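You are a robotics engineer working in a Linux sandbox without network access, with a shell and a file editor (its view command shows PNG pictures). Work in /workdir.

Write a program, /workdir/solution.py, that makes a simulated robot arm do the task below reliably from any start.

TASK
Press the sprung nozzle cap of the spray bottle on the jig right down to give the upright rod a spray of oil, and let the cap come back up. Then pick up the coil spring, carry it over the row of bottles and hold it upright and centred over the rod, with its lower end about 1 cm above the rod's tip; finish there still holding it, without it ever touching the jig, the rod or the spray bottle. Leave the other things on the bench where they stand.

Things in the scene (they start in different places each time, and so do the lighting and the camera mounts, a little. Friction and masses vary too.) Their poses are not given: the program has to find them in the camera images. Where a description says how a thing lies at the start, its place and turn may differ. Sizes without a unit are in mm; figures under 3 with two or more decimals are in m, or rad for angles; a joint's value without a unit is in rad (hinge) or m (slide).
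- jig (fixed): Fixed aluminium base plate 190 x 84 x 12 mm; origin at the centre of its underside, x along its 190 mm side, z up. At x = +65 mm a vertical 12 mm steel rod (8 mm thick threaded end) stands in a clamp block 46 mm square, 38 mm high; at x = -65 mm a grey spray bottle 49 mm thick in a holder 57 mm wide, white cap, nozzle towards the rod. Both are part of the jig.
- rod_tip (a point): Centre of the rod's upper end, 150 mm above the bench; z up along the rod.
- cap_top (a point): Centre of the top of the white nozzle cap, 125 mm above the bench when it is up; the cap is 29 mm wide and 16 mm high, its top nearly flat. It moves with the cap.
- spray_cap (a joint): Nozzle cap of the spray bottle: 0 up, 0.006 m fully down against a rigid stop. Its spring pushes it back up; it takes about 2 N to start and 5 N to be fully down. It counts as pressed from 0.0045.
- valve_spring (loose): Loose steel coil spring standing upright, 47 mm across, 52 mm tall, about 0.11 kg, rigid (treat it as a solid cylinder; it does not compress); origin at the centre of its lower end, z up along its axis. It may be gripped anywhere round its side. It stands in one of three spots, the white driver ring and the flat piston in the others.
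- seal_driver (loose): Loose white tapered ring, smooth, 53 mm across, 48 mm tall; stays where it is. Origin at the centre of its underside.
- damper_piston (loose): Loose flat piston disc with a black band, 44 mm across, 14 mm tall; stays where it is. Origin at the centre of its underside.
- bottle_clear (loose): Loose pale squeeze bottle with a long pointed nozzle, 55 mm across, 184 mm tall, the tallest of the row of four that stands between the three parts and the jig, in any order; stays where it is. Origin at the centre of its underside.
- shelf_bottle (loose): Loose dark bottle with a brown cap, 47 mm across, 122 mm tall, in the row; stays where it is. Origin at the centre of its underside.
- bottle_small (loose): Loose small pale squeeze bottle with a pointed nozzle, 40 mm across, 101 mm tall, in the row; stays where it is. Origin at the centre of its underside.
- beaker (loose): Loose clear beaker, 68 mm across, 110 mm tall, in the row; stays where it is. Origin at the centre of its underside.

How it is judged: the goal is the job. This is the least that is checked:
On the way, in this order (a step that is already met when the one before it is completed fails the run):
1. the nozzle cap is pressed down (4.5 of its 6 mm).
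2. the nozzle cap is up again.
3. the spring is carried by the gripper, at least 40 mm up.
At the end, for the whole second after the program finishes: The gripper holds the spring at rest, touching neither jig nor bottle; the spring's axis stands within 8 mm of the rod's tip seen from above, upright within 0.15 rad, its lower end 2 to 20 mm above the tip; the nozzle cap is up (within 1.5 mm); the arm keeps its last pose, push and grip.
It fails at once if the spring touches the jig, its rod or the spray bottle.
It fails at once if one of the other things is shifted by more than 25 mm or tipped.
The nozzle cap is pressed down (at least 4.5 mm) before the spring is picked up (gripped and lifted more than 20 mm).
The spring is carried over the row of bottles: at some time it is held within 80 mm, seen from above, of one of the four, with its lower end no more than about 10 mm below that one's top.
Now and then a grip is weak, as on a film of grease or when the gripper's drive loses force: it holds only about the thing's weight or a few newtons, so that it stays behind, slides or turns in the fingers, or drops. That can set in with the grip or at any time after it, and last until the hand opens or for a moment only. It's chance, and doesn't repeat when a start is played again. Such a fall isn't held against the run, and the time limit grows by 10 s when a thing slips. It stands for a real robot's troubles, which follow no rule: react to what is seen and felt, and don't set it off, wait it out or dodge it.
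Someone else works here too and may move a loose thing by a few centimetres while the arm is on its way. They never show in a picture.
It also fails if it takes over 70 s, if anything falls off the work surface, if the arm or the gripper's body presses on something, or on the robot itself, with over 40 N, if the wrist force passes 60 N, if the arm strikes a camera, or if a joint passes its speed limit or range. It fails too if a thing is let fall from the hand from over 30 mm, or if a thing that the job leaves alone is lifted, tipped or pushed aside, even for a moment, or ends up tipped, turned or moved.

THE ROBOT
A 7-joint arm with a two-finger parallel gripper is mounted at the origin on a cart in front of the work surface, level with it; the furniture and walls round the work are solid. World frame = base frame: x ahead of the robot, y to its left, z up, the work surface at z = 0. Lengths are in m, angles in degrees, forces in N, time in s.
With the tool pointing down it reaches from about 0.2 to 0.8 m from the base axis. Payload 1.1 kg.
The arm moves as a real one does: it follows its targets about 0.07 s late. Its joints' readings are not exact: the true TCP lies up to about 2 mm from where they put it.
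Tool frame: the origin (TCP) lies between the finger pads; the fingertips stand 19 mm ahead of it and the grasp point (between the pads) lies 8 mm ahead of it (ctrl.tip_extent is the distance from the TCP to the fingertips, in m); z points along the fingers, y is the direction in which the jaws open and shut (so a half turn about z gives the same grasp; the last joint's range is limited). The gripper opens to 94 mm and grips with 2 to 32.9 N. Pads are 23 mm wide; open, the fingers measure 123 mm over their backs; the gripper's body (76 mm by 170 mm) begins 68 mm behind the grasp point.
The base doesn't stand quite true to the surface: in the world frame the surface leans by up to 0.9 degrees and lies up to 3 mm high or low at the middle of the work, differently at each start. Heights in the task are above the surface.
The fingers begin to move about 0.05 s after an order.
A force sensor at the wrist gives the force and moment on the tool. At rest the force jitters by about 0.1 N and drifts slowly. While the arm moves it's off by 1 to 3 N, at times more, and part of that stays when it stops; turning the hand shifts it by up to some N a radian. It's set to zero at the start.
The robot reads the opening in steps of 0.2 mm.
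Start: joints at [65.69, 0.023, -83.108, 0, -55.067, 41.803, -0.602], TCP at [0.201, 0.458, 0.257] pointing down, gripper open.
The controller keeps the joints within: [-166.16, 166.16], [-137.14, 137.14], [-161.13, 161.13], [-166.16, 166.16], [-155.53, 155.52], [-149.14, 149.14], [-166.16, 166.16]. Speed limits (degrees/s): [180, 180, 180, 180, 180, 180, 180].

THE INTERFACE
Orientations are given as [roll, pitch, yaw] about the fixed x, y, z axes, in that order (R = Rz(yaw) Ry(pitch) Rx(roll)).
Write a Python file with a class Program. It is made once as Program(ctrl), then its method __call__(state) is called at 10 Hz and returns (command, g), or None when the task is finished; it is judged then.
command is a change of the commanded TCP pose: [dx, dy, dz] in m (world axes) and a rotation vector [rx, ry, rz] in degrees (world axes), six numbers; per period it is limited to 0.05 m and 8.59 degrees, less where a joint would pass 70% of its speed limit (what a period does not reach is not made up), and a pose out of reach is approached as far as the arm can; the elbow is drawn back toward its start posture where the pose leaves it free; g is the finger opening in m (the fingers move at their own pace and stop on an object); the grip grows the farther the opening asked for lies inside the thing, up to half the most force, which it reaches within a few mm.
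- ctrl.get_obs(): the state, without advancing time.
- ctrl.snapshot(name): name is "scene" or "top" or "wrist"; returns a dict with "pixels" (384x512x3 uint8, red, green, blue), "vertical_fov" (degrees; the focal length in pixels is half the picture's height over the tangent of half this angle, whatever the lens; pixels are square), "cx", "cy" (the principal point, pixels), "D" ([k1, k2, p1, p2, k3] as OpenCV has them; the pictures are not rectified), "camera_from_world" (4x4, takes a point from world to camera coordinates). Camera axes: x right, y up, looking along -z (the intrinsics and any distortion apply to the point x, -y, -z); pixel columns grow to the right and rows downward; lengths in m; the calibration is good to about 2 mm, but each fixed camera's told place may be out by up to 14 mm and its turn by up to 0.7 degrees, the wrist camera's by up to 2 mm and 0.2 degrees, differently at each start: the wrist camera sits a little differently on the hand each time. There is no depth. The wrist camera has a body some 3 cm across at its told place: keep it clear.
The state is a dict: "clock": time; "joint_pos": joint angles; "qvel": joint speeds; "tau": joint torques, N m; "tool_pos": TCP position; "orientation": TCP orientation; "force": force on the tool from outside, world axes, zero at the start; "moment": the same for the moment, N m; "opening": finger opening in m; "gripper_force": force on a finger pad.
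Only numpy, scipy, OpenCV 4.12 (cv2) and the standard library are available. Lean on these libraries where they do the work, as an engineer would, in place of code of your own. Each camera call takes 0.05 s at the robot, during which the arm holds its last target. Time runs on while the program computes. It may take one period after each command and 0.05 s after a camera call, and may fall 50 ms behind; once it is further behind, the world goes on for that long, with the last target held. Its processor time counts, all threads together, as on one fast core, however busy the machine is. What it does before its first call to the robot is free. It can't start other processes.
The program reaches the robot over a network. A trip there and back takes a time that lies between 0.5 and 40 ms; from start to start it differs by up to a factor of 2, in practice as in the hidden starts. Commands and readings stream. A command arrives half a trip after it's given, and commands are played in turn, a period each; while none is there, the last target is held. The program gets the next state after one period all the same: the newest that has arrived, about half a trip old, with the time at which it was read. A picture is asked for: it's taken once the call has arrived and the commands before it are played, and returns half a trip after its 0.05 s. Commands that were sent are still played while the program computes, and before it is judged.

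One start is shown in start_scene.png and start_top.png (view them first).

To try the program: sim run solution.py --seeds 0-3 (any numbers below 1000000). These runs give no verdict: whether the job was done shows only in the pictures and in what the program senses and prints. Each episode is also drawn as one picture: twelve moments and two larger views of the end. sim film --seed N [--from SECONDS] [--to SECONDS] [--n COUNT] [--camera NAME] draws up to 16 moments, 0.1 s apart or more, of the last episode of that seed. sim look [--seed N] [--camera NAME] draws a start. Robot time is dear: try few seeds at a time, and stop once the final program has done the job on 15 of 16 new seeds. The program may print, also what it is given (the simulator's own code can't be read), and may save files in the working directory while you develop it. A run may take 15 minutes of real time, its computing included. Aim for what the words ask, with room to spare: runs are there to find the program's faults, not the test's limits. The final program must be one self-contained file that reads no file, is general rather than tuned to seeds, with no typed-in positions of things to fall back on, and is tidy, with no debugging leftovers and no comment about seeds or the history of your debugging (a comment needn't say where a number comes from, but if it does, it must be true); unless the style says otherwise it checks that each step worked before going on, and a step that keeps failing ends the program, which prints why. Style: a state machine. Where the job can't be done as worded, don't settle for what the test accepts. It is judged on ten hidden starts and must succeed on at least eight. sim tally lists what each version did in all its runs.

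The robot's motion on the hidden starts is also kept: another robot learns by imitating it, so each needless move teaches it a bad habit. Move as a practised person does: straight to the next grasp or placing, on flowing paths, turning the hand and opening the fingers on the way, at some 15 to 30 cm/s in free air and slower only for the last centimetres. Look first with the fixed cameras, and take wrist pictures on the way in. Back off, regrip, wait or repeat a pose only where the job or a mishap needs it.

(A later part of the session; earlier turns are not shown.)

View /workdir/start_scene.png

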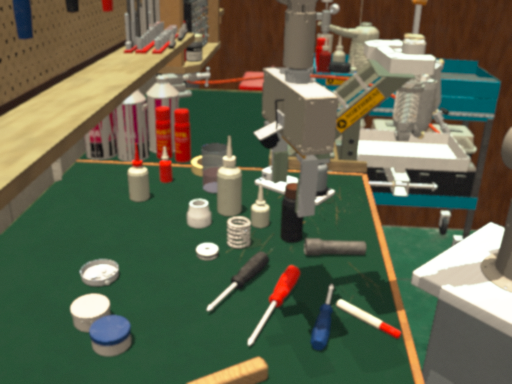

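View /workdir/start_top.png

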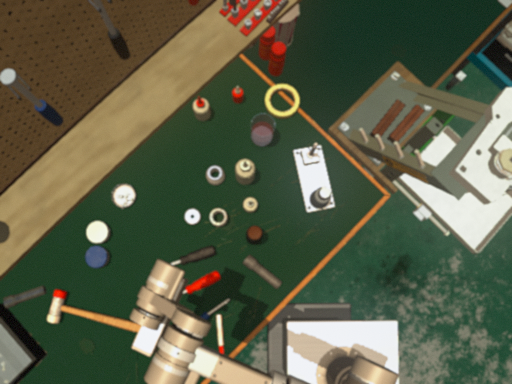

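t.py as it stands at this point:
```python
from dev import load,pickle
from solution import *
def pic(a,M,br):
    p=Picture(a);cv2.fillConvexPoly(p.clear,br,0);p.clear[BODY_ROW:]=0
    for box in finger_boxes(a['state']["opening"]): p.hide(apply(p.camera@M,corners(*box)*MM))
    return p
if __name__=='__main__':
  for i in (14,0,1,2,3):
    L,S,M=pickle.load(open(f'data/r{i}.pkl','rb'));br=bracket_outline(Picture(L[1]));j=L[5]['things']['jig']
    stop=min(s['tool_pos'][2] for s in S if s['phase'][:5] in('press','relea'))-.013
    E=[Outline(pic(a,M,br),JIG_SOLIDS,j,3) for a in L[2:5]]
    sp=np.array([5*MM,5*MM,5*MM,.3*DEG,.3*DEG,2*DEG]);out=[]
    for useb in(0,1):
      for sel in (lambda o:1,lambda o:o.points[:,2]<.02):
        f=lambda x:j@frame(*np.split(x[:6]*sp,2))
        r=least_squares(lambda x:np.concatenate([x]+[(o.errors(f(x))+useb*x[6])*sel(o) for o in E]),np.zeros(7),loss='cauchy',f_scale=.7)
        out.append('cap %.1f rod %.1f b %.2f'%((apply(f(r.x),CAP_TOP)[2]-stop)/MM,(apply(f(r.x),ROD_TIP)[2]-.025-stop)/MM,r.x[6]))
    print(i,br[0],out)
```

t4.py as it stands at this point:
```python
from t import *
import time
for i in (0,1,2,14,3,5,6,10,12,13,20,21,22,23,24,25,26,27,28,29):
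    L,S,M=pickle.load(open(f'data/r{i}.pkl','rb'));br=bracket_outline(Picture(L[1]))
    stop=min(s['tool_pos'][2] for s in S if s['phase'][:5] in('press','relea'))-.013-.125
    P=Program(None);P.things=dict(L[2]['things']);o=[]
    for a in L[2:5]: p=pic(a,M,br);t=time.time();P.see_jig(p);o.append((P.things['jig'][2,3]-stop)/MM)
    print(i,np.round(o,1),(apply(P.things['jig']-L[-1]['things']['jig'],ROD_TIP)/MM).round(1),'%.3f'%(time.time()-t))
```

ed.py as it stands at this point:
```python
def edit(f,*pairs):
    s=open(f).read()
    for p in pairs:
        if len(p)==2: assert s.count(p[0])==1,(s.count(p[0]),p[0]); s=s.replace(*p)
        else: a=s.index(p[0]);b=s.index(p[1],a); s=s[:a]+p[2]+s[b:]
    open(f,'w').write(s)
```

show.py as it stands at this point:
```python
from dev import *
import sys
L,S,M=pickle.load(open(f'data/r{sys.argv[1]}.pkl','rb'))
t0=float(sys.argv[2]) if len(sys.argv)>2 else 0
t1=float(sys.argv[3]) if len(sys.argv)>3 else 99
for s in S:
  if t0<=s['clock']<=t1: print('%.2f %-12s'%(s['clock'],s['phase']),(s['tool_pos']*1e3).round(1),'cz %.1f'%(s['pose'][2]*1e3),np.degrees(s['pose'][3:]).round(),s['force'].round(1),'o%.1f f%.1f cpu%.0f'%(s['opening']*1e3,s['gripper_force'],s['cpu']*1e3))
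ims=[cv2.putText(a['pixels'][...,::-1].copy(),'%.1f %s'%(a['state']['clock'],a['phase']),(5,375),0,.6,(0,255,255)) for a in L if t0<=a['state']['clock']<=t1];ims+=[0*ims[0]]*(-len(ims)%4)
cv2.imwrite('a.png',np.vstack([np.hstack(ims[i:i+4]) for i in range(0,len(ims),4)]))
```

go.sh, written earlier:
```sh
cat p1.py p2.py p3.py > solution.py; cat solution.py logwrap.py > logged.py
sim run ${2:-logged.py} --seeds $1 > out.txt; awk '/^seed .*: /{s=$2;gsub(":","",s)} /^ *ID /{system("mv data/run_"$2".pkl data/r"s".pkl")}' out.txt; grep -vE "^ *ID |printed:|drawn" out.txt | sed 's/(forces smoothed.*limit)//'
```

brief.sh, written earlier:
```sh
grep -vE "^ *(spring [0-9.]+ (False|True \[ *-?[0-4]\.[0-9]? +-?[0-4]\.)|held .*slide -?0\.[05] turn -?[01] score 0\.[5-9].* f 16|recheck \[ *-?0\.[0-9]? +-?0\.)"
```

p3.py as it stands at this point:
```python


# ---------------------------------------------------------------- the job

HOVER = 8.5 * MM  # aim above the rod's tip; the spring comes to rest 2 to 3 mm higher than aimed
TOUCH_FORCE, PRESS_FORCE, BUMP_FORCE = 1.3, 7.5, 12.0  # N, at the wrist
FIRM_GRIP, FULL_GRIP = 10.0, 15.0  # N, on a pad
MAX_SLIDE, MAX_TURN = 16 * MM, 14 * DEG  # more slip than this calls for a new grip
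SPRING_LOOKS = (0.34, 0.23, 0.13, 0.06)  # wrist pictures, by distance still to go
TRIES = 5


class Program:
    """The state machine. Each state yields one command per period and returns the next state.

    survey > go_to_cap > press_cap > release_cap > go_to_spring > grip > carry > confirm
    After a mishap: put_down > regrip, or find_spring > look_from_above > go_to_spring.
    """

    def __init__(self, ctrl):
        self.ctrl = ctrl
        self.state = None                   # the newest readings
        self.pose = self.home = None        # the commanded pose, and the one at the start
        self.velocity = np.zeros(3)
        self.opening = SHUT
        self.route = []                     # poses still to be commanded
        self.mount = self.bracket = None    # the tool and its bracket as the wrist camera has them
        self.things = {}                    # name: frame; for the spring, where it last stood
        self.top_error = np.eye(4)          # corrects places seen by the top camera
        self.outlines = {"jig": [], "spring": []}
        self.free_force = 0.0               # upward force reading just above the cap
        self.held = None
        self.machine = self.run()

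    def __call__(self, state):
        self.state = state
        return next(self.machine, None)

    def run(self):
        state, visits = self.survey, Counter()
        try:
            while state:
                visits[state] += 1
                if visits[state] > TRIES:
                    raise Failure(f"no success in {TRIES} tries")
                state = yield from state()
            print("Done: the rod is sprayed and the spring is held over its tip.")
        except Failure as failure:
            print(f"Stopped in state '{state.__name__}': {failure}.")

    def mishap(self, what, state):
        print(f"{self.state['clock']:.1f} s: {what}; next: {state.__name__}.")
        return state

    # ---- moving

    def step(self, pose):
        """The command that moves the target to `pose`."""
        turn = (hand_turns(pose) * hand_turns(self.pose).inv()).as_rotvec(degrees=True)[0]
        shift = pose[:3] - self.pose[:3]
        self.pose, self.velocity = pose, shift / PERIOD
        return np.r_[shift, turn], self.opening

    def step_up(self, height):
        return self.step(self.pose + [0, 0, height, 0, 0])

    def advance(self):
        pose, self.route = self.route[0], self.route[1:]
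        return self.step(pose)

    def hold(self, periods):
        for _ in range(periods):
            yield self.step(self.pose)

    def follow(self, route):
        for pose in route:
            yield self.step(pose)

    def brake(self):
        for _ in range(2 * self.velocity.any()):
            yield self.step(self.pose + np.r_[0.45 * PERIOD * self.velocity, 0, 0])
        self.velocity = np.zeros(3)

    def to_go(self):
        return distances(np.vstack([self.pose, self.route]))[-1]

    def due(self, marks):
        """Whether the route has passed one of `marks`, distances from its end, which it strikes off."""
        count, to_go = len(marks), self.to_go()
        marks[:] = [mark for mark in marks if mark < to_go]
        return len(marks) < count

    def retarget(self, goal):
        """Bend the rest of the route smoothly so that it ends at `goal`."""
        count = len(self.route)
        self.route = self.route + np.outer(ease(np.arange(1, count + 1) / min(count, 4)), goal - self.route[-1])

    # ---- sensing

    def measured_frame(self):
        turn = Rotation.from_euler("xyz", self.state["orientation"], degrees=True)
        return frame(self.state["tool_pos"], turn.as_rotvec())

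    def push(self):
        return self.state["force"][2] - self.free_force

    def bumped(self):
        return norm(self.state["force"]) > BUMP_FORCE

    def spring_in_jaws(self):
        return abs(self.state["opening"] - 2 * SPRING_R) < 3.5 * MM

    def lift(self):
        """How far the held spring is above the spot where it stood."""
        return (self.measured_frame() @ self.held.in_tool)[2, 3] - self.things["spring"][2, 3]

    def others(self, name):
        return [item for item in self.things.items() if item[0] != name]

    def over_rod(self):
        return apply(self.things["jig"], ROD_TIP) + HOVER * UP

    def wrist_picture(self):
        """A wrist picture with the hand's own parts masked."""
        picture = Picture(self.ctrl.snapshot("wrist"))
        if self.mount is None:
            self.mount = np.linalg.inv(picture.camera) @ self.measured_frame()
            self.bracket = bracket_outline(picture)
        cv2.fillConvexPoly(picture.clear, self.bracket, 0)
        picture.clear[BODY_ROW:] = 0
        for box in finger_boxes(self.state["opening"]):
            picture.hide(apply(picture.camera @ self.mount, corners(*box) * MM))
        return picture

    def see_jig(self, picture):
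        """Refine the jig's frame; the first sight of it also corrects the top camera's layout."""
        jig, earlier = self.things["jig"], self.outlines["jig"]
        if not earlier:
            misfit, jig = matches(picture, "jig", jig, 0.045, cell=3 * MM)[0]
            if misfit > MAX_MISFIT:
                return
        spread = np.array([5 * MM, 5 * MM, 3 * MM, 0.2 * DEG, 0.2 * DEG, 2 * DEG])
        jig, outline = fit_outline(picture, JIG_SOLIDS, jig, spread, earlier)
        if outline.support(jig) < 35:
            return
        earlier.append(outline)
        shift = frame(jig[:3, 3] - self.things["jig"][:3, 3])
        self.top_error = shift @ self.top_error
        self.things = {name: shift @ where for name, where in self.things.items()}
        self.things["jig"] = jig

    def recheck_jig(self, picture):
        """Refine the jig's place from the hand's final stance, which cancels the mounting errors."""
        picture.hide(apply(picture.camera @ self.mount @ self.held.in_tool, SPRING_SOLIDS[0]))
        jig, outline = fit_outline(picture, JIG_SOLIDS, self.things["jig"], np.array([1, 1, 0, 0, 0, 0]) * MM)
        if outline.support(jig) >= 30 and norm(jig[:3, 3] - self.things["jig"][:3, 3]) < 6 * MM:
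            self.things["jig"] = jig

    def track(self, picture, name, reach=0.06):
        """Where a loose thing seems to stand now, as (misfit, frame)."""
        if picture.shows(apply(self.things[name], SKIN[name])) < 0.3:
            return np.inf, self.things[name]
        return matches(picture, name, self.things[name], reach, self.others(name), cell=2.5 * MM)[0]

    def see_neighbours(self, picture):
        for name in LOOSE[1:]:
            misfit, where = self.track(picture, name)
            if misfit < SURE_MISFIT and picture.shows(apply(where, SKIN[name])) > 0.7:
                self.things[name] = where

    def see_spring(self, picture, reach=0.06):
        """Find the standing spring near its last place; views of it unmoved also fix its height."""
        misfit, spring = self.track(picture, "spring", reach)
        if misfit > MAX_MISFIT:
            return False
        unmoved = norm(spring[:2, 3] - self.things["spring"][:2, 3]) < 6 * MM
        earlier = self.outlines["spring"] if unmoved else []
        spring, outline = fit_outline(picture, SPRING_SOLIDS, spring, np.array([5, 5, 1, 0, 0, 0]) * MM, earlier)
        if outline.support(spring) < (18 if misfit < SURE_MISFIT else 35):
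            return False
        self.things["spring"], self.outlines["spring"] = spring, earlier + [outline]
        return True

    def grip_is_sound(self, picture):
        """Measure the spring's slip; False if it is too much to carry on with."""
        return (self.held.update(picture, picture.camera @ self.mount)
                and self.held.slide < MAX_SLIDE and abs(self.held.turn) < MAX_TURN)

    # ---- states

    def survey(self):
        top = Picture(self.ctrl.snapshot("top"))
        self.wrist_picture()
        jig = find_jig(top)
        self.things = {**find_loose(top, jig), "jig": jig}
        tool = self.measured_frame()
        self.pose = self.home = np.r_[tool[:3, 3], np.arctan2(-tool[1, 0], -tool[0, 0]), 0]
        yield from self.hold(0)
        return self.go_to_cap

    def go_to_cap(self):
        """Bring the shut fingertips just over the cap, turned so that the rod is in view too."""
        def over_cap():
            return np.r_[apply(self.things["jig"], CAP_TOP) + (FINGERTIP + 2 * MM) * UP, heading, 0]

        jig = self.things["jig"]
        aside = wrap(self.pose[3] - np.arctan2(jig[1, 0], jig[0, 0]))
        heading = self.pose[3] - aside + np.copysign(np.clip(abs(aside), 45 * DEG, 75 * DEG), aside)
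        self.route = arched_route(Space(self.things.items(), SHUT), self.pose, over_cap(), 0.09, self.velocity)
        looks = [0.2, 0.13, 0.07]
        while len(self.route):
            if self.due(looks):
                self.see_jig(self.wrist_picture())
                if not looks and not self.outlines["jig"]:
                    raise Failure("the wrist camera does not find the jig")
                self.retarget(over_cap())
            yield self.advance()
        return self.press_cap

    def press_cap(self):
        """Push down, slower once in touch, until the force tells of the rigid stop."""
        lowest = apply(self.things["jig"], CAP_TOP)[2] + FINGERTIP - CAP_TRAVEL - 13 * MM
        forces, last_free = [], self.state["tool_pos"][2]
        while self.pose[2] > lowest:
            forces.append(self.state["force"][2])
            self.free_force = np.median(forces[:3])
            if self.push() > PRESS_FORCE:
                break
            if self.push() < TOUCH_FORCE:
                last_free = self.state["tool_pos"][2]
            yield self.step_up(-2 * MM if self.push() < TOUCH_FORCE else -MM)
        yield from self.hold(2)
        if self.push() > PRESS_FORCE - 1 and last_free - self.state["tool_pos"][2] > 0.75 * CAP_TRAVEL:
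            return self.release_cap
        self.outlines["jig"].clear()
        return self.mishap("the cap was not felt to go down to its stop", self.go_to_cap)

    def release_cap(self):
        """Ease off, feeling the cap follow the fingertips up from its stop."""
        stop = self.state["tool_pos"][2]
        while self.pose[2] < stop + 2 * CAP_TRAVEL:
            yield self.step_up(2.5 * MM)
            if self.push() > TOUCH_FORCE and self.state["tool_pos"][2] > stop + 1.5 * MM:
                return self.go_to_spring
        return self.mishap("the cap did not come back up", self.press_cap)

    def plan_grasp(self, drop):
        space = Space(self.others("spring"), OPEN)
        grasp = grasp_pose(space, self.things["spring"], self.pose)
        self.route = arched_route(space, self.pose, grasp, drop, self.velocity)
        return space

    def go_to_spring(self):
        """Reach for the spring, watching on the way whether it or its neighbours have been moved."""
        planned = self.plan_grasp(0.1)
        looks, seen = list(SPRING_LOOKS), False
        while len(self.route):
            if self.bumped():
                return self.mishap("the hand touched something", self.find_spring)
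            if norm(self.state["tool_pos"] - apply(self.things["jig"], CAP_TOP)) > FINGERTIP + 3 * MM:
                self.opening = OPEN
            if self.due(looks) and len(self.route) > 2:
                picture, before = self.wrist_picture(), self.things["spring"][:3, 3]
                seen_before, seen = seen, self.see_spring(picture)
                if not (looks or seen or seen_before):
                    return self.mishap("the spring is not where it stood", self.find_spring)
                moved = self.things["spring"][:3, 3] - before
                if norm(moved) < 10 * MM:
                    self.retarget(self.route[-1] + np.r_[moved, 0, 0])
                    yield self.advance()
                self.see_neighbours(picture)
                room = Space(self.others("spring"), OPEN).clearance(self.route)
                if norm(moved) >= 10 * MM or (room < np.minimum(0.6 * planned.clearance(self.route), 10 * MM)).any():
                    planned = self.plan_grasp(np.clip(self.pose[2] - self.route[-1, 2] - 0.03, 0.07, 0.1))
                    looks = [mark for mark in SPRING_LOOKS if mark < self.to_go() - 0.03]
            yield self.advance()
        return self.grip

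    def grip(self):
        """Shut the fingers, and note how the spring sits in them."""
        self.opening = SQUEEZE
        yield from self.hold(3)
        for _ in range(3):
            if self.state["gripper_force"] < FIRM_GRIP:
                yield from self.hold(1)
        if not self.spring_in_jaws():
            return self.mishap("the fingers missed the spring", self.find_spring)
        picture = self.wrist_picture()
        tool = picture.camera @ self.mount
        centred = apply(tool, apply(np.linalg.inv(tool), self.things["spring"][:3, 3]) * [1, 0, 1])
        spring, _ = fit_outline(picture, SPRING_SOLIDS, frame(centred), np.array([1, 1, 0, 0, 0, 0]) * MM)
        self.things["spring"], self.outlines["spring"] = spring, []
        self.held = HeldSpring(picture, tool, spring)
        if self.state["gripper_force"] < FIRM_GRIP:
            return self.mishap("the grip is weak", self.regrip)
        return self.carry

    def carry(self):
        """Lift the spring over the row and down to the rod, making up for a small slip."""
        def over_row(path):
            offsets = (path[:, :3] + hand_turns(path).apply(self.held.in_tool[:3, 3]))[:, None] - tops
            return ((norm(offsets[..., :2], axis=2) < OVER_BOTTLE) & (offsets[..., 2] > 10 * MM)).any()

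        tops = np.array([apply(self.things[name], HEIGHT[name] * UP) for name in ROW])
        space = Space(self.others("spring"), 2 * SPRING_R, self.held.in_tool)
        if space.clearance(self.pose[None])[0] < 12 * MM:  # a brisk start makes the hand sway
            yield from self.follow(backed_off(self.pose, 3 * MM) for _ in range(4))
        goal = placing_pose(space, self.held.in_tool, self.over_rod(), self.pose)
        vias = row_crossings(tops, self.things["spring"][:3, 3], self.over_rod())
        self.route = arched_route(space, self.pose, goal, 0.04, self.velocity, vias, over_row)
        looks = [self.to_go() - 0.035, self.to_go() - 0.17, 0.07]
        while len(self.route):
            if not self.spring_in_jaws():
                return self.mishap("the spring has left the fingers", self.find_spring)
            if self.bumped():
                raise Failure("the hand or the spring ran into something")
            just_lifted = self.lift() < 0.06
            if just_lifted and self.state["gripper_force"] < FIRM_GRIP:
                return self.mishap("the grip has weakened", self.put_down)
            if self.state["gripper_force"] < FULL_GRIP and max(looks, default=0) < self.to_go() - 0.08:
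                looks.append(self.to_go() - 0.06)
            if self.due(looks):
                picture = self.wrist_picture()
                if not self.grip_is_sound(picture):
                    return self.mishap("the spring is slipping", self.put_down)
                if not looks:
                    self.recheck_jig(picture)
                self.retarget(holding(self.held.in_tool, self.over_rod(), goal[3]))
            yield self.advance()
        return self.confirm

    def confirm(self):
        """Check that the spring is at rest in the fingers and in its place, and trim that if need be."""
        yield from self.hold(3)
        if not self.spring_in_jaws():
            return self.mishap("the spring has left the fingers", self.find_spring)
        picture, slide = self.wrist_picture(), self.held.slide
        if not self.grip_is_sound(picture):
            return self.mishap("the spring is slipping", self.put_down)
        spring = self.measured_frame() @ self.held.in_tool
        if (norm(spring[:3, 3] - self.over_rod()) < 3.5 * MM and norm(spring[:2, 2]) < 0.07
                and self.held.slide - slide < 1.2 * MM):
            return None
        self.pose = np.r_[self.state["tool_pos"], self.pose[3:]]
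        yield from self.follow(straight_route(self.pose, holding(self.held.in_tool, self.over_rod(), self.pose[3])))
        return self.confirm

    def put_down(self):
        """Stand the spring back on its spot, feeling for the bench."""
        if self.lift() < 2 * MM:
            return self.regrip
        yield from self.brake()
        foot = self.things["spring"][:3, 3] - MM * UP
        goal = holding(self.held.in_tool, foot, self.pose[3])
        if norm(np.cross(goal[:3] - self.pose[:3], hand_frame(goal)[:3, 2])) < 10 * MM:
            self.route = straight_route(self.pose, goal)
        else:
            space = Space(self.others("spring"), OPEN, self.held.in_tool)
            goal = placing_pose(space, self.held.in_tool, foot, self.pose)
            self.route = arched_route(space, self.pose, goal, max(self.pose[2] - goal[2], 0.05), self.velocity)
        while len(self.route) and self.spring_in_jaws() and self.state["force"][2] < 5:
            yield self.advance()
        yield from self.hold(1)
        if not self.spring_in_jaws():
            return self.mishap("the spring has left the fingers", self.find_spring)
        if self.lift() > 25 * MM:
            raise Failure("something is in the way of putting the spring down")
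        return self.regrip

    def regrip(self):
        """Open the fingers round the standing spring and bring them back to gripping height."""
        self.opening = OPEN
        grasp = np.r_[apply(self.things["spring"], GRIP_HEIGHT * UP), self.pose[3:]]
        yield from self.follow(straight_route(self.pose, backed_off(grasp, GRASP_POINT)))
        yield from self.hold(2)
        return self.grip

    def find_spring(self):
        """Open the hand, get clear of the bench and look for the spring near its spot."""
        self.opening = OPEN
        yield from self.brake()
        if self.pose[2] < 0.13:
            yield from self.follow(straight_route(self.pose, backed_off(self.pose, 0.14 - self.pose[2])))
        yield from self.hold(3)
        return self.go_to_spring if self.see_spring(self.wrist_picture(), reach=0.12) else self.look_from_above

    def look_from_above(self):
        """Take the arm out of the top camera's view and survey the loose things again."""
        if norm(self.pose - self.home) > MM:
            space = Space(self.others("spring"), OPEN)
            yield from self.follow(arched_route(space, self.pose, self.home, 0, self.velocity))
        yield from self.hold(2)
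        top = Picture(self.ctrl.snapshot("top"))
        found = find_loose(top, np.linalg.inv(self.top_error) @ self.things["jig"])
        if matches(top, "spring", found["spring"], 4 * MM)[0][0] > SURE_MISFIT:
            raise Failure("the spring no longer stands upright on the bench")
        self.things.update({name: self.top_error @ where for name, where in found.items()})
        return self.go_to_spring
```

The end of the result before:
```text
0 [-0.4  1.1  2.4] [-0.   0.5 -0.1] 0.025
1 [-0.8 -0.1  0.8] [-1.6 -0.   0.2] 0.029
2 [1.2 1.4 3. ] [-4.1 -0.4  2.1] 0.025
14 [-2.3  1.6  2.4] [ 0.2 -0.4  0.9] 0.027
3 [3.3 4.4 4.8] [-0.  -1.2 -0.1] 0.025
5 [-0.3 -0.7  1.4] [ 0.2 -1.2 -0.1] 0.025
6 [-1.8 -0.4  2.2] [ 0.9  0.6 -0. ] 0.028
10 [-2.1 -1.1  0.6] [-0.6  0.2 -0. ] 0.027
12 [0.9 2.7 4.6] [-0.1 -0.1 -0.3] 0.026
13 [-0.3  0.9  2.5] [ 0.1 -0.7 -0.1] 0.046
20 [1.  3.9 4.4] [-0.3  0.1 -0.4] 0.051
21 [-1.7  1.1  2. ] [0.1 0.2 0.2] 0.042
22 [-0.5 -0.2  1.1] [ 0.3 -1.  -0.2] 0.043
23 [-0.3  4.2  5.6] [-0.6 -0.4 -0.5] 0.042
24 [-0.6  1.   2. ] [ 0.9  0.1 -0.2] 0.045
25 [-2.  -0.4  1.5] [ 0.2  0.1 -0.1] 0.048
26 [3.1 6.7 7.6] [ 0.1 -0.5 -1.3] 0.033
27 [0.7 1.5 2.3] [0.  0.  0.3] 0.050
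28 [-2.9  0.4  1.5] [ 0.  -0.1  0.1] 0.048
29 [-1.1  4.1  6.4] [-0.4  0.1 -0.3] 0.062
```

```bash
cd /workdir; cat > t4.py <<'E'
from t import *
for i in (0,1,14,3,5,6,10,12,13,20,21,22,23,24,25,26,27,28,29):
    L,S,M=pickle.load(open(f'data/r{i}.pkl','rb'));br=bracket_outline(Picture(L[1]));j=L[5]['things']['jig']
    stop=min(s['tool_pos'][2] for s in S if s['phase'][:5] in('press','relea'))-.013-.125
    C=[s['clock'] for s in S]
    def vel(a): k=C.index(a['state']['clock']);return (S[k]['tool_pos']-S[k-1]['tool_pos'])/(C[k]-C[k-1])
    E=[(Outline(pic(a,M,br),JIG_SOLIDS,j,5),vel(a)) for a in L[2:5]];out=[]
    sp=np.array([5*MM,5*MM,5*MM,.1*DEG,.1*DEG,2*DEG]);f=lambda x:j@frame(*np.split(x[:6]*sp,2))
    for u in((0,0),(1,0),(1,1)):
        def err(x):
            return np.concatenate([x[:6],.01*x[6:]]+[((o.picture.project(apply(f(x),o.points)-np.outer(u[0]*x[6]+u[1]*x[7]*(o.edges[:,1]-192)/384,v)*.01)-o.edges)*o.normals).sum(1) for o,v in E])
        r=least_squares(err,np.zeros(8),loss='cauchy',f_scale=.7)
        out.append('z %.1f tau %.0f rs %.0f cost %.0f'%((f(r.x)[2,3]-stop)/MM,r.x[6]*10,r.x[7]*10,r.cost))
    w=fit_outline(pic(L[-3],M,br),JIG_SOLIDS,j,sp)[0]
    print(i,out,(apply(f(r.x)-j,ROD_TIP)/MM).round(1),'static',((w-j)[:2,3]/MM).round(1),'%.1f'%((w[2,3]-stop)/MM))
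E
OMP_NUM_THREADS=1 python3 t4.py
```

```text
0 ['z 2.7 tau 0 rs 0 cost 27', 'z 2.8 tau -4 rs 0 cost 25', 'z 2.9 tau -3 rs 15 cost 24'] [-0.1  0.2 -0.2] static [-0.5  0.1] 2.3
1 ['z 1.3 tau 0 rs 0 cost 77', 'z 1.2 tau -6 rs 0 cost 70', 'z 1.3 tau -3 rs 15 cost 64'] [-1.   1.2 -0.2] static [-0.3 -0.1] 0.4
14 ['z 2.2 tau 0 rs 0 cost 67', 'z 2.1 tau -10 rs 0 cost 54', 'z 2.3 tau -9 rs 28 cost 46'] [-1.6  1.6  0.7] static [-0.7  0.6] 1.7
3 ['z 4.8 tau 0 rs 0 cost 45', 'z 4.5 tau -10 rs 0 cost 37', 'z 5.0 tau -13 rs 26 cost 30'] [-1.7  2.4  0.2] static [-0.4  1.5] 3.5
5 ['z 1.6 tau 0 rs 0 cost 57', 'z 2.4 tau -18 rs 0 cost 43', 'z 2.7 tau -14 rs 35 cost 39'] [-0.9  0.9  0.3] static [-0.3  1.1] 0.2
6 ['z 3.8 tau 0 rs 0 cost 53', 'z 3.6 tau -12 rs 0 cost 43', 'z 3.8 tau -12 rs 25 cost 38'] [ 1.3  0.4 -0.3] static [-1.5  0.7] 2.5
10 ['z 1.1 tau 0 rs 0 cost 30', 'z 0.8 tau -5 rs 0 cost 25', 'z 1.0 tau -5 rs 10 cost 24'] [ 0.4  0.5 -0.3] static [ 1.  -0.3] -0.3
12 ['z 5.1 tau 0 rs 0 cost 42', 'z 5.2 tau -10 rs 0 cost 36', 'z 5.3 tau -10 rs 17 cost 34'] [-1.   1.2 -0.2] static [-0.3  0.6] 3.3
13 ['z 2.8 tau 0 rs 0 cost 57', 'z 3.1 tau -8 rs 0 cost 48', 'z 3.2 tau -7 rs 21 cost 45'] [ 0.4  0.6 -0.3] static [-0.4  1.1] 0.5
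20 ['z 4.3 tau 0 rs 0 cost 35', 'z 4.2 tau -4 rs 0 cost 32', 'z 4.2 tau -4 rs 5 cost 32'] [-0.8  1.4 -0.4] static [0.1 0.1] 2.9
21 ['z 1.9 tau 0 rs 0 cost 34', 'z 1.9 tau -4 rs 0 cost 31', 'z 2.0 tau -4 rs 4 cost 31'] [-0.5  0.9  0.1] static [-0.1  0.6] 1.4
22 ['z 1.1 tau 0 rs 0 cost 53', 'z 1.3 tau -10 rs 0 cost 43', 'z 1.4 tau -10 rs 28 cost 34'] [-0.8  1.5 -0.5] static [-0.6  1.4] -0.3
23 ['z 5.8 tau 0 rs 0 cost 18', 'z 5.5 tau -5 rs 0 cost 15', 'z 5.5 tau -5 rs -1 cost 15'] [-0.4  1.5 -0.6] static [0.4 0.5] 4.2
24 ['z 2.2 tau 0 rs 0 cost 49', 'z 2.2 tau -4 rs 0 cost 46', 'z 2.3 tau -2 rs 13 cost 43'] [-0.4  0.1  0.1] static [-1.3  0.3] 0.6
25 ['z 1.9 tau 0 rs 0 cost 45', 'z 1.8 tau -6 rs 0 cost 40', 'z 2.0 tau -5 rs 24 cost 35'] [ 0.6  0.5 -0.5] static [-0.3  0.2] 1.4
26 ['z 8.0 tau 0 rs 0 cost 104', 'z 6.2 tau -18 rs 0 cost 85', 'z 5.2 tau -16 rs -34 cost 76'] [ 0.2  1.4 -4.8] static [-1.2  1.2] 2.7
27 ['z 2.3 tau 0 rs 0 cost 40', 'z 2.4 tau -11 rs 0 cost 30', 'z 2.5 tau -10 rs 27 cost 25'] [-1.8  1.2  0.4] static [-0.3  0.6] 0.5
28 ['z 1.6 tau 0 rs 0 cost 31', 'z 1.9 tau -4 rs 0 cost 28', 'z 1.7 tau -2 rs 16 cost 27'] [-0.6  0.3  0.3] static [0.5 1.3] -0.0
29 ['z 7.3 tau 0 rs 0 cost 44', 'z 5.1 tau -12 rs 0 cost 37', 'z 5.3 tau -13 rs 5 cost 37'] [-2.2  4.6 -1.5] static [-1.   0.8] 2.6
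```

```bash
cd /workdir; python3 - <<'E'
from ed import edit
edit('p3.py',("        spread = np.array([5 * MM, 5 * MM, 3 * MM, 0.2 * DEG, 0.2 * DEG, 2 * DEG])\n",""),
("JIG_SOLIDS, jig, spread, earlier","JIG_SOLIDS, jig, JIG_SPREAD, earlier"),
("HOVER = 8.5","TOUCH_FORCE, PRESS","HOVER = 10 * MM\nJIG_SPREAD = np.array([5 * MM, 5 * MM, 3 * MM, 0.2 * DEG, 0.2 * DEG, 2 * DEG])\n"),
("        self.free_force = 0.0 ","        self.height_error = 0.0             # corrects the jig's height as seen to that felt\n        self.free_force = 0.0 "),
("ROD_TIP) + HOVER * UP","ROD_TIP) + (self.height_error + HOVER) * UP"),
("    def recheck_jig(self",'''    def gauge_jig(self):
        """At rest on the cap's stop: place the jig from a still picture, and level all by touch."""
        jig, outline = fit_outline(self.wrist_picture(), JIG_SOLIDS, self.things["jig"], JIG_SPREAD)
        if outline.support(jig) >= 60:
            self.things["jig"] = jig
        felt = self.state["tool_pos"][2] - FINGERTIP + CAP_TRAVEL
        self.height_error = felt - apply(self.things["jig"], CAP_TOP)[2]
        for where in [self.top_error] + [self.things[name] for name in LOOSE]:
            where[2, 3] = felt - CAP_TOP[2]

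    def recheck_jig(self'''),
("            return self.release_cap\n","            self.gauge_jig()\n            return self.release_cap\n"),
("CAP_TRAVEL - 13 * MM","CAP_TRAVEL - 18 * MM"))
E
cat > inject.py <<'E'

_Q = Program
class Program(_Q):
    """Test harness: loosens the fingers once, at a given distance along the carry."""
    left = None
    def __call__(s, st):
        r = _Q.__call__(s, st)
        if r is None: return r
        if s.left is None and s.phase() == 'carry' and len(s.route) and (TRIG): s.left = NTICK; print('  INJECT %.1f' % st['clock'], st['tool_pos'].round(3))
        if s.left: s.left -= 1; return r[0], max(r[1], GVAL)
        return r
E
cat > inj.sh <<'E'
cat p1.py p2.py p3.py logwrap.py > injected.py; sed "s/TRIG/$2/;s/NTICK/$3/;s/GVAL/$4/" inject.py >> injected.py; bash go.sh $1 injected.py | bash brief.sh
E
bash inj.sh 28 "s.pose[2]>.045" 4 .048; bash inj.sh 25 "s.pose[2]>.2" 1 .0475;  bash inj.sh 26 "s.pose[2]>.13" 3 .048; bash inj.sh 27 "s.pose[2]>.21" 3 .048
```

```text
seed 28: ran (12.01 s, 0.14 s of it while the program computed)
  peaks : {'wrist_N': 9.92, 'joint_speed': 0.17}
      stop err -1.2 force 9.8 [90, 156, 185] [  1. -16.   3.] [-0.1 -0.1]
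      plan [57.  0.] room 24
      INJECT 6.7 [0.522 0.391 0.04 ]
    6.8 s: the grip has weakened; next: put_down.
    Done: the rod is sprayed and the spring is held over its tip.
1 run
seed 25: ran (15.35 s, 0.13 s of it while the program computed)
  peaks : {'wrist_N': 10.89, 'joint_speed': 0.18}
      stop err -0.8 force 10.1 [100, 152, 201] [11.  3.  1.] [0.4 0.4]
      plan [66.  0.] room 40
      INJECT 7.9 [0.422 0.489 0.162]
      held 8.1: slide 27.0 turn -1 score 0.64 f 16.4
    8.1 s: the spring is slipping; next: put_down.
    Done: the rod is sprayed and the spring is held over its tip.
1 run
seed 26: ran (24.57 s, 0.19 s of it while the program computed)
  peaks : {'wrist_N': 10.22, 'joint_speed': 0.22}
      stop err -1.4 force 9.5 [118, 148, 180] [20. -9. -1.] [0.2 0.5]
      plan [66.  0.] room 40
      moved dark bottle [-8.  8.]
      spring 6.1 True [-5.   7.8  0.1]
      moved dark bottle [ 3. -8.]
      moved driver [-5.  5.]
      INJECT 8.3 [0.465 0.42  0.108]
      held 8.8: slide 0.0 turn 0 score 0.16 f 0.0
    8.8 s: the spring is slipping; next: put_down.
    9.1 s: the spring has left the fingers; next: find_spring.
      plan [ 66. -16.] room 29
      spring 12.1 True [-6.1  6.4 -0.1]
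    14.2 s: the fingers missed the spring; next: find_spring.
      plan [ 66. -16.] room 28
    16.7 s: the fingers missed the spring; next: find_spring.
      plan [ 66. -16.] room 28
    19.3 s: the fingers missed the spring; next: find_spring.
      plan [ 66. -16.] room 28
    21.9 s: the fingers missed the spring; next: find_spring.
    Stopped in state 'go_to_spring': no success in 5 tries.
1 run
seed 27: ran (16.47 s, 0.08 s of it while the program computed)
  peaks : {'wrist_N': 10.26, 'joint_speed': 0.18}; upsets: ['valve_spring was moved 32 mm at 0.7 s']
      stop err -1.1 force 9.9 [114, 146, 185] [-7.  6.  1.] [-0.2 -0.2]
      plan [66.  0.] room 40
      spring 5.2 True [-25.9  18.4   0. ]
      plan [66.  0.] room 39
      INJECT 8.2 [0.404 0.435 0.189]
      held 8.3: slide 6.5 turn 0 score 0.88 f 0.1
    8.8 s: the spring has left the fingers; next: find_spring.
      spring 9.3 True [-32.   51.    0.1]
      plan [66.  0.] room 40
    Done: the rod is sprayed and the spring is held over its tip.
1 run
```

```bash
cd /workdir; python3 show.py 25 7.8 11.6|cut -c1-105; python3 show.py 27 8.1 9.4|cut -c1-105;python3 show.py 27 8.1 19 >/dev/null; cp a.png b.png; python3 show.py 26 8.2 14.4 | awk 'NR<14||NR>44' | cut -c1-105
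```

View /workdir/a.png

View /workdir/b.png

```text
7.87 carry        [421.5 489.4 162.4] cz 204.5 [66. -0.] [-0.9 -1.1 -0. ] o46.9 f16.4 cpu0
7.97 carry        [421.4 487.5 188.2] cz 224.8 [66. -0.] [-1.6  0.5  0.7] o47.3 f0.0 cpu0
8.07 put_down     [425.4 480.1 211.4] cz 233.8 [66. -0.] [ 0.3  0.1 -0.1] o46.3 f16.4 cpu40
8.23 put_down     [434.6 467.5 230.4] cz 237.9 [66. -0.] [-0.2 -0.1  0.2] o46.3 f16.4 cpu0
8.33 put_down     [437.  461.7 234.7] cz 237.5 [66. -0.] [ 0.5  0.5 -0.5] o46.3 f16.4 cpu6
8.43 put_down     [438.7 460.4 238.5] cz 233.4 [66.  0.] [-0.7  0.7 -0.2] o46.3 f16.4 cpu0
8.53 put_down     [438.8 461.8 240.6] cz 218.6 [66.  0.] [-0.1  0.1 -0.3] o46.3 f16.4 cpu0
8.63 put_down     [434.9 470.4 236.1] cz 194.4 [66.  1.] [-1.6 -0.1  0.8] o46.3 f16.4 cpu0
8.73 put_down     [431.1 484.3 220.9] cz 168.3 [66.  1.] [-0.3  1.9  1.5] o46.3 f16.4 cpu0
8.83 put_down     [426.4 490.9 193. ] cz 142.2 [66.  1.] [-0.5  0.7 -0.8] o46.3 f16.4 cpu0
8.93 put_down     [423.3 491.8 162.8] cz 118.8 [66.  1.] [-0.5 -0.1 -0.2] o46.3 f16.4 cpu0
9.03 put_down     [422.5 491.6 136.7] cz 99.8 [66.  1.] [ 0.3  0.5 -1.8] o46.3 f16.4 cpu0
9.13 put_down     [422.2 491.2 114.3] cz 84.9 [66.  1.] [-0.  -2.  -1.7] o46.3 f16.4 cpu1
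9.23 put_down     [422.  490.8  96.1] cz 74.4 [66.  1.] [-0.3  0.4 -1.3] o46.3 f16.4 cpu0
9.33 put_down     [421.9 490.6  82.3] cz 69.0 [66.  1.] [-0.1  0.9 -1.6] o46.3 f16.4 cpu0
9.43 put_down     [421.8 490.4  73.2] cz 65.7 [66.  1.] [-0.4 -0.5 -0.3] o46.3 f16.4 cpu1
9.53 put_down     [421.9 490.5  68.8] cz 65.7 [66.  1.] [-0.8  0.4 -1.2] o46.3 f16.4 cpu0
9.63 regrip       [422.  490.6  66.7] cz 62.6 [66.  1.] [-0.7 -0.  -0.8] o46.3 f16.4 cpu0
9.73 regrip       [422.3 490.9  66.4] cz 53.9 [66.  1.] [-1.   0.   0.7] o49.7 f0.0 cpu0
9.83 regrip       [422.8 491.5  62.7] cz 45.5 [66.  1.] [0.  0.3 0.3] o66.1 f0.0 cpu0
9.93 regrip       [422.1 490.7  53.3] cz 40.8 [66.  1.] [ 0.2 -0.1  0.3] o71.3 f0.0 cpu0
10.03 regrip       [421.1 489.6  44.2] cz 38.8 [66.  1.] [-0.5  0.5 -0.3] o71.9 f0.0 cpu0
10.13 regrip       [420.9 489.4  39.8] cz 38.8 [66.  1.] [-0.3  0.4 -0.2] o72.1 f0.0 cpu0
10.23 regrip       [421.2 489.7  39. ] cz 38.8 [66.  1.] [-0.7  0.2  0.4] o72.1 f0.0 cpu0
10.33 grip         [421.3 489.8  39. ] cz 38.8 [66.  1.] [-0.4  0.2  0.4] o72.1 f0.0 cpu0
10.43 grip         [421.3 489.8  39. ] cz 38.8 [66.  1.] [-0.6  0.2  0.2] o68.7 f0.0 cpu0
10.53 grip         [421.4 489.9  39. ] cz 38.8 [66.  1.] [-0.7  0.1  0.4] o51.5 f0.0 cpu0
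10.63 carry        [421.4 489.8  39. ] cz 43.2 [66.  1.] [-0.6  0.3  0.4] o46.9 f16.4 cpu81
10.79 carry        [421.4 489.8  39. ] cz 54.6 [66.  1.] [-0.6  0.2  0.4] o46.9 f16.4 cpu0
10.89 carry        [419.8 488.   39.7] cz 74.4 [66.  1.] [-0.7 -0.7 -0.4] o46.9 f16.4 cpu0
10.99 carry        [418.4 486.3  51.6] cz 100.6 [66.  1.] [-1.  -0.8 -1.1] o46.9 f16.4 cpu28
11.16 carry        [421.7 490.1  81.6] cz 127.5 [66.  1.] [ 0.1  0.8 -1.2] o46.9 f16.4 cpu0
11.26 carry        [421.1 489.3 106.1] cz 154.3 [66.  1.] [ 0.8 -0.1 -1.2] o46.9 f16.4 cpu0
11.36 carry        [422.4 490.8 135.2] cz 180.9 [66.  1.] [0.1 0.8 0.2] o46.9 f16.4 cpu0
11.46 carry        [422.5 490.9 162.6] cz 205.1 [66.  1.] [-1.1 -0.4  0.1] o46.9 f16.4 cpu0
11.56 carry        [423.9 488.1 188.5] cz 226.0 [66.  1.] [-0.2 -0.6  1.5] o46.9 f16.4 cpu0
8.10 carry        [402.8 436.4 163.1] cz 205.5 [66. -0.] [ 0.1  2.  -1. ] o46.9 f16.4 cpu1
8.20 carry        [403.9 435.  189. ] cz 226.3 [66. -0.] [ 0.3  1.6 -0.7] o46.9 f16.4 cpu0
8.30 carry        [409.9 429.  212.6] cz 242.8 [66. -0.] [ 1.5 -0.4 -0.4] o47.5 f0.1 cpu40
8.46 carry        [421.6 417.2 233.6] cz 256.0 [66. -0.] [ 0.5  0.3 -0.7] o47.9 f0.0 cpu1
8.56 carry        [434.4 402.1 246. ] cz 264.1 [66. -0.] [-1.1 -1.1 -1.7] o47.9 f0.0 cpu0
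8.66 carry        [451.9 384.9 259.3] cz 266.9 [66. -0.] [ 1.9 -1.6 -0.4] o44.7 f0.0 cpu0
8.76 find_spring  [470.  365.7 269.4] cz 268.2 [66. -0.] [0.3 0.4 1.3] o37.0 f0.0 cpu0
8.86 find_spring  [485.4 348.1 273.9] cz 268.7 [66. -0.] [ 1.4 -0.2 -0.9] o39.6 f0.0 cpu0
8.96 find_spring  [492.7 339.  273.4] cz 268.7 [66. -0.] [-0.2 -0.3 -0.2] o56.8 f0.0 cpu0
9.06 find_spring  [495.6 335.8 271.6] cz 268.7 [66. -0.] [-0.1  0.2 -0. ] o69.9 f0.0 cpu0
9.16 find_spring  [496.3 336.  270.5] cz 268.7 [66. -0.] [-0.4  0.3 -0.2] o71.7 f0.0 cpu0
9.26 go_to_spring [496.6 336.2 270. ] cz 266.3 [66. -0.] [-0.3  0.1  0.5] o71.9 f0.0 cpu73
8.35 carry        [464.8 419.8 107.7] cz 150.2 [66. -0.] [ 0.1  0.9 -2.6] o46.9 f16.4 cpu0
8.45 carry        [463.  417.5 130.1] cz 174.8 [66. -0.] [-1.   1.5 -0.3] o47.5 f0.0 cpu0
8.55 carry        [465.8 415.4 158.1] cz 196.8 [66. -0.] [-0.3  0.8 -1.1] o47.9 f0.0 cpu0
8.65 carry        [469.5 408.5 182.9] cz 213.3 [66. -0.] [-0.1  0.8  0.5] o47.9 f0.0 cpu1
8.75 put_down     [475.4 396.6 203.5] cz 220.7 [66. -0.] [ 0.4  0.5 -0.2] o44.7 f0.0 cpu33
8.91 put_down     [482.7 382.7 218.3] cz 224.1 [66. -0.] [ 0.1 -0.  -0.8] o36.2 f0.0 cpu0
9.01 put_down     [484.  377.3 221.7] cz 224.1 [66. -0.] [0.3 0.5 0. ] o36.0 f0.0 cpu4
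9.11 find_spring  [485.4 375.5 224.5] cz 224.1 [66. -0.] [0.1 0.  0.2] o36.0 f0.0 cpu0
9.21 find_spring  [485.4 375.4 224.7] cz 224.1 [66. -0.] [-0.2  0.3 -0.2] o39.4 f0.0 cpu0
9.31 find_spring  [485.3 375.4 224.7] cz 224.1 [66. -0.] [-0.1  0.2 -0.4] o56.4 f0.0 cpu0
9.41 look_from_above [485.3 375.4 224.7] cz 228.4 [66. -0.] [ 0.   0.  -0.3] o69.9 f0.0 cpu15
9.57 look_from_above [485.  375.2 225.2] cz 237.5 [66. -0.] [ 0.1  0.2 -0.2] o71.9 f0.0 cpu0
9.67 look_from_above [484.7 374.9 230.4] cz 246.4 [66. -0.] [ 0.1  0.3 -0.2] o72.1 f0.0 cpu0
13.20 go_to_spring [497.7 485.1 121.7] cz 87.4 [ 66. -16.] [0.1 0.5 0.8] o72.1 f0.0 cpu0
13.30 go_to_spring [513.6 492.  106.2] cz 68.9 [ 66. -16.] [ 1.2  1.8 -0.7] o72.1 f0.0 cpu68
13.46 go_to_spring [521.3 495.9  80.9] cz 54.5 [ 66. -16.] [-0.9  0.2  0.1] o72.1 f0.0 cpu2
13.56 go_to_spring [527.6 500.6  67.7] cz 44.2 [ 66. -16.] [0.2 1.4 1.9] o72.1 f0.0 cpu0
13.66 go_to_spring [530.5 502.8  52.5] cz 38.9 [ 66. -16.] [-0.5 -1.2 -1. ] o72.1 f0.0 cpu0
13.76 go_to_spring [531.4 505.8  42.5] cz 35.8 [ 66. -16.] [ 0.4  0.1 -1.3] o72.1 f0.0 cpu0
13.86 grip         [531.2 509.   38.2] cz 35.8 [ 66. -16.] [ 0.1  0.2 -0.6] o72.1 f0.0 cpu0
13.96 grip         [530.9 511.1  36.7] cz 35.8 [ 66. -16.] [ 0.3  0.3 -0.6] o68.7 f0.0 cpu0
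14.06 grip         [530.6 511.9  36.9] cz 35.8 [ 66. -16.] [-2.4  2.4 -1. ] o52.7 f16.5 cpu0
14.16 find_spring  [530.3 512.2  36.9] cz 41.4 [ 66. -16.] [ 0.6 -0.  -0.7] o52.7 f16.4 cpu0
14.26 find_spring  [530.3 512.3  37. ] cz 49.9 [ 66. -16.] [ 0.6  0.6 -0. ] o56.0 f0.0 cpu0
14.36 find_spring  [529.2 511.7  40.1] cz 66.8 [ 66. -16.] [ 0.6  0.1 -1.3] o69.1 f0.0 cpu0
```

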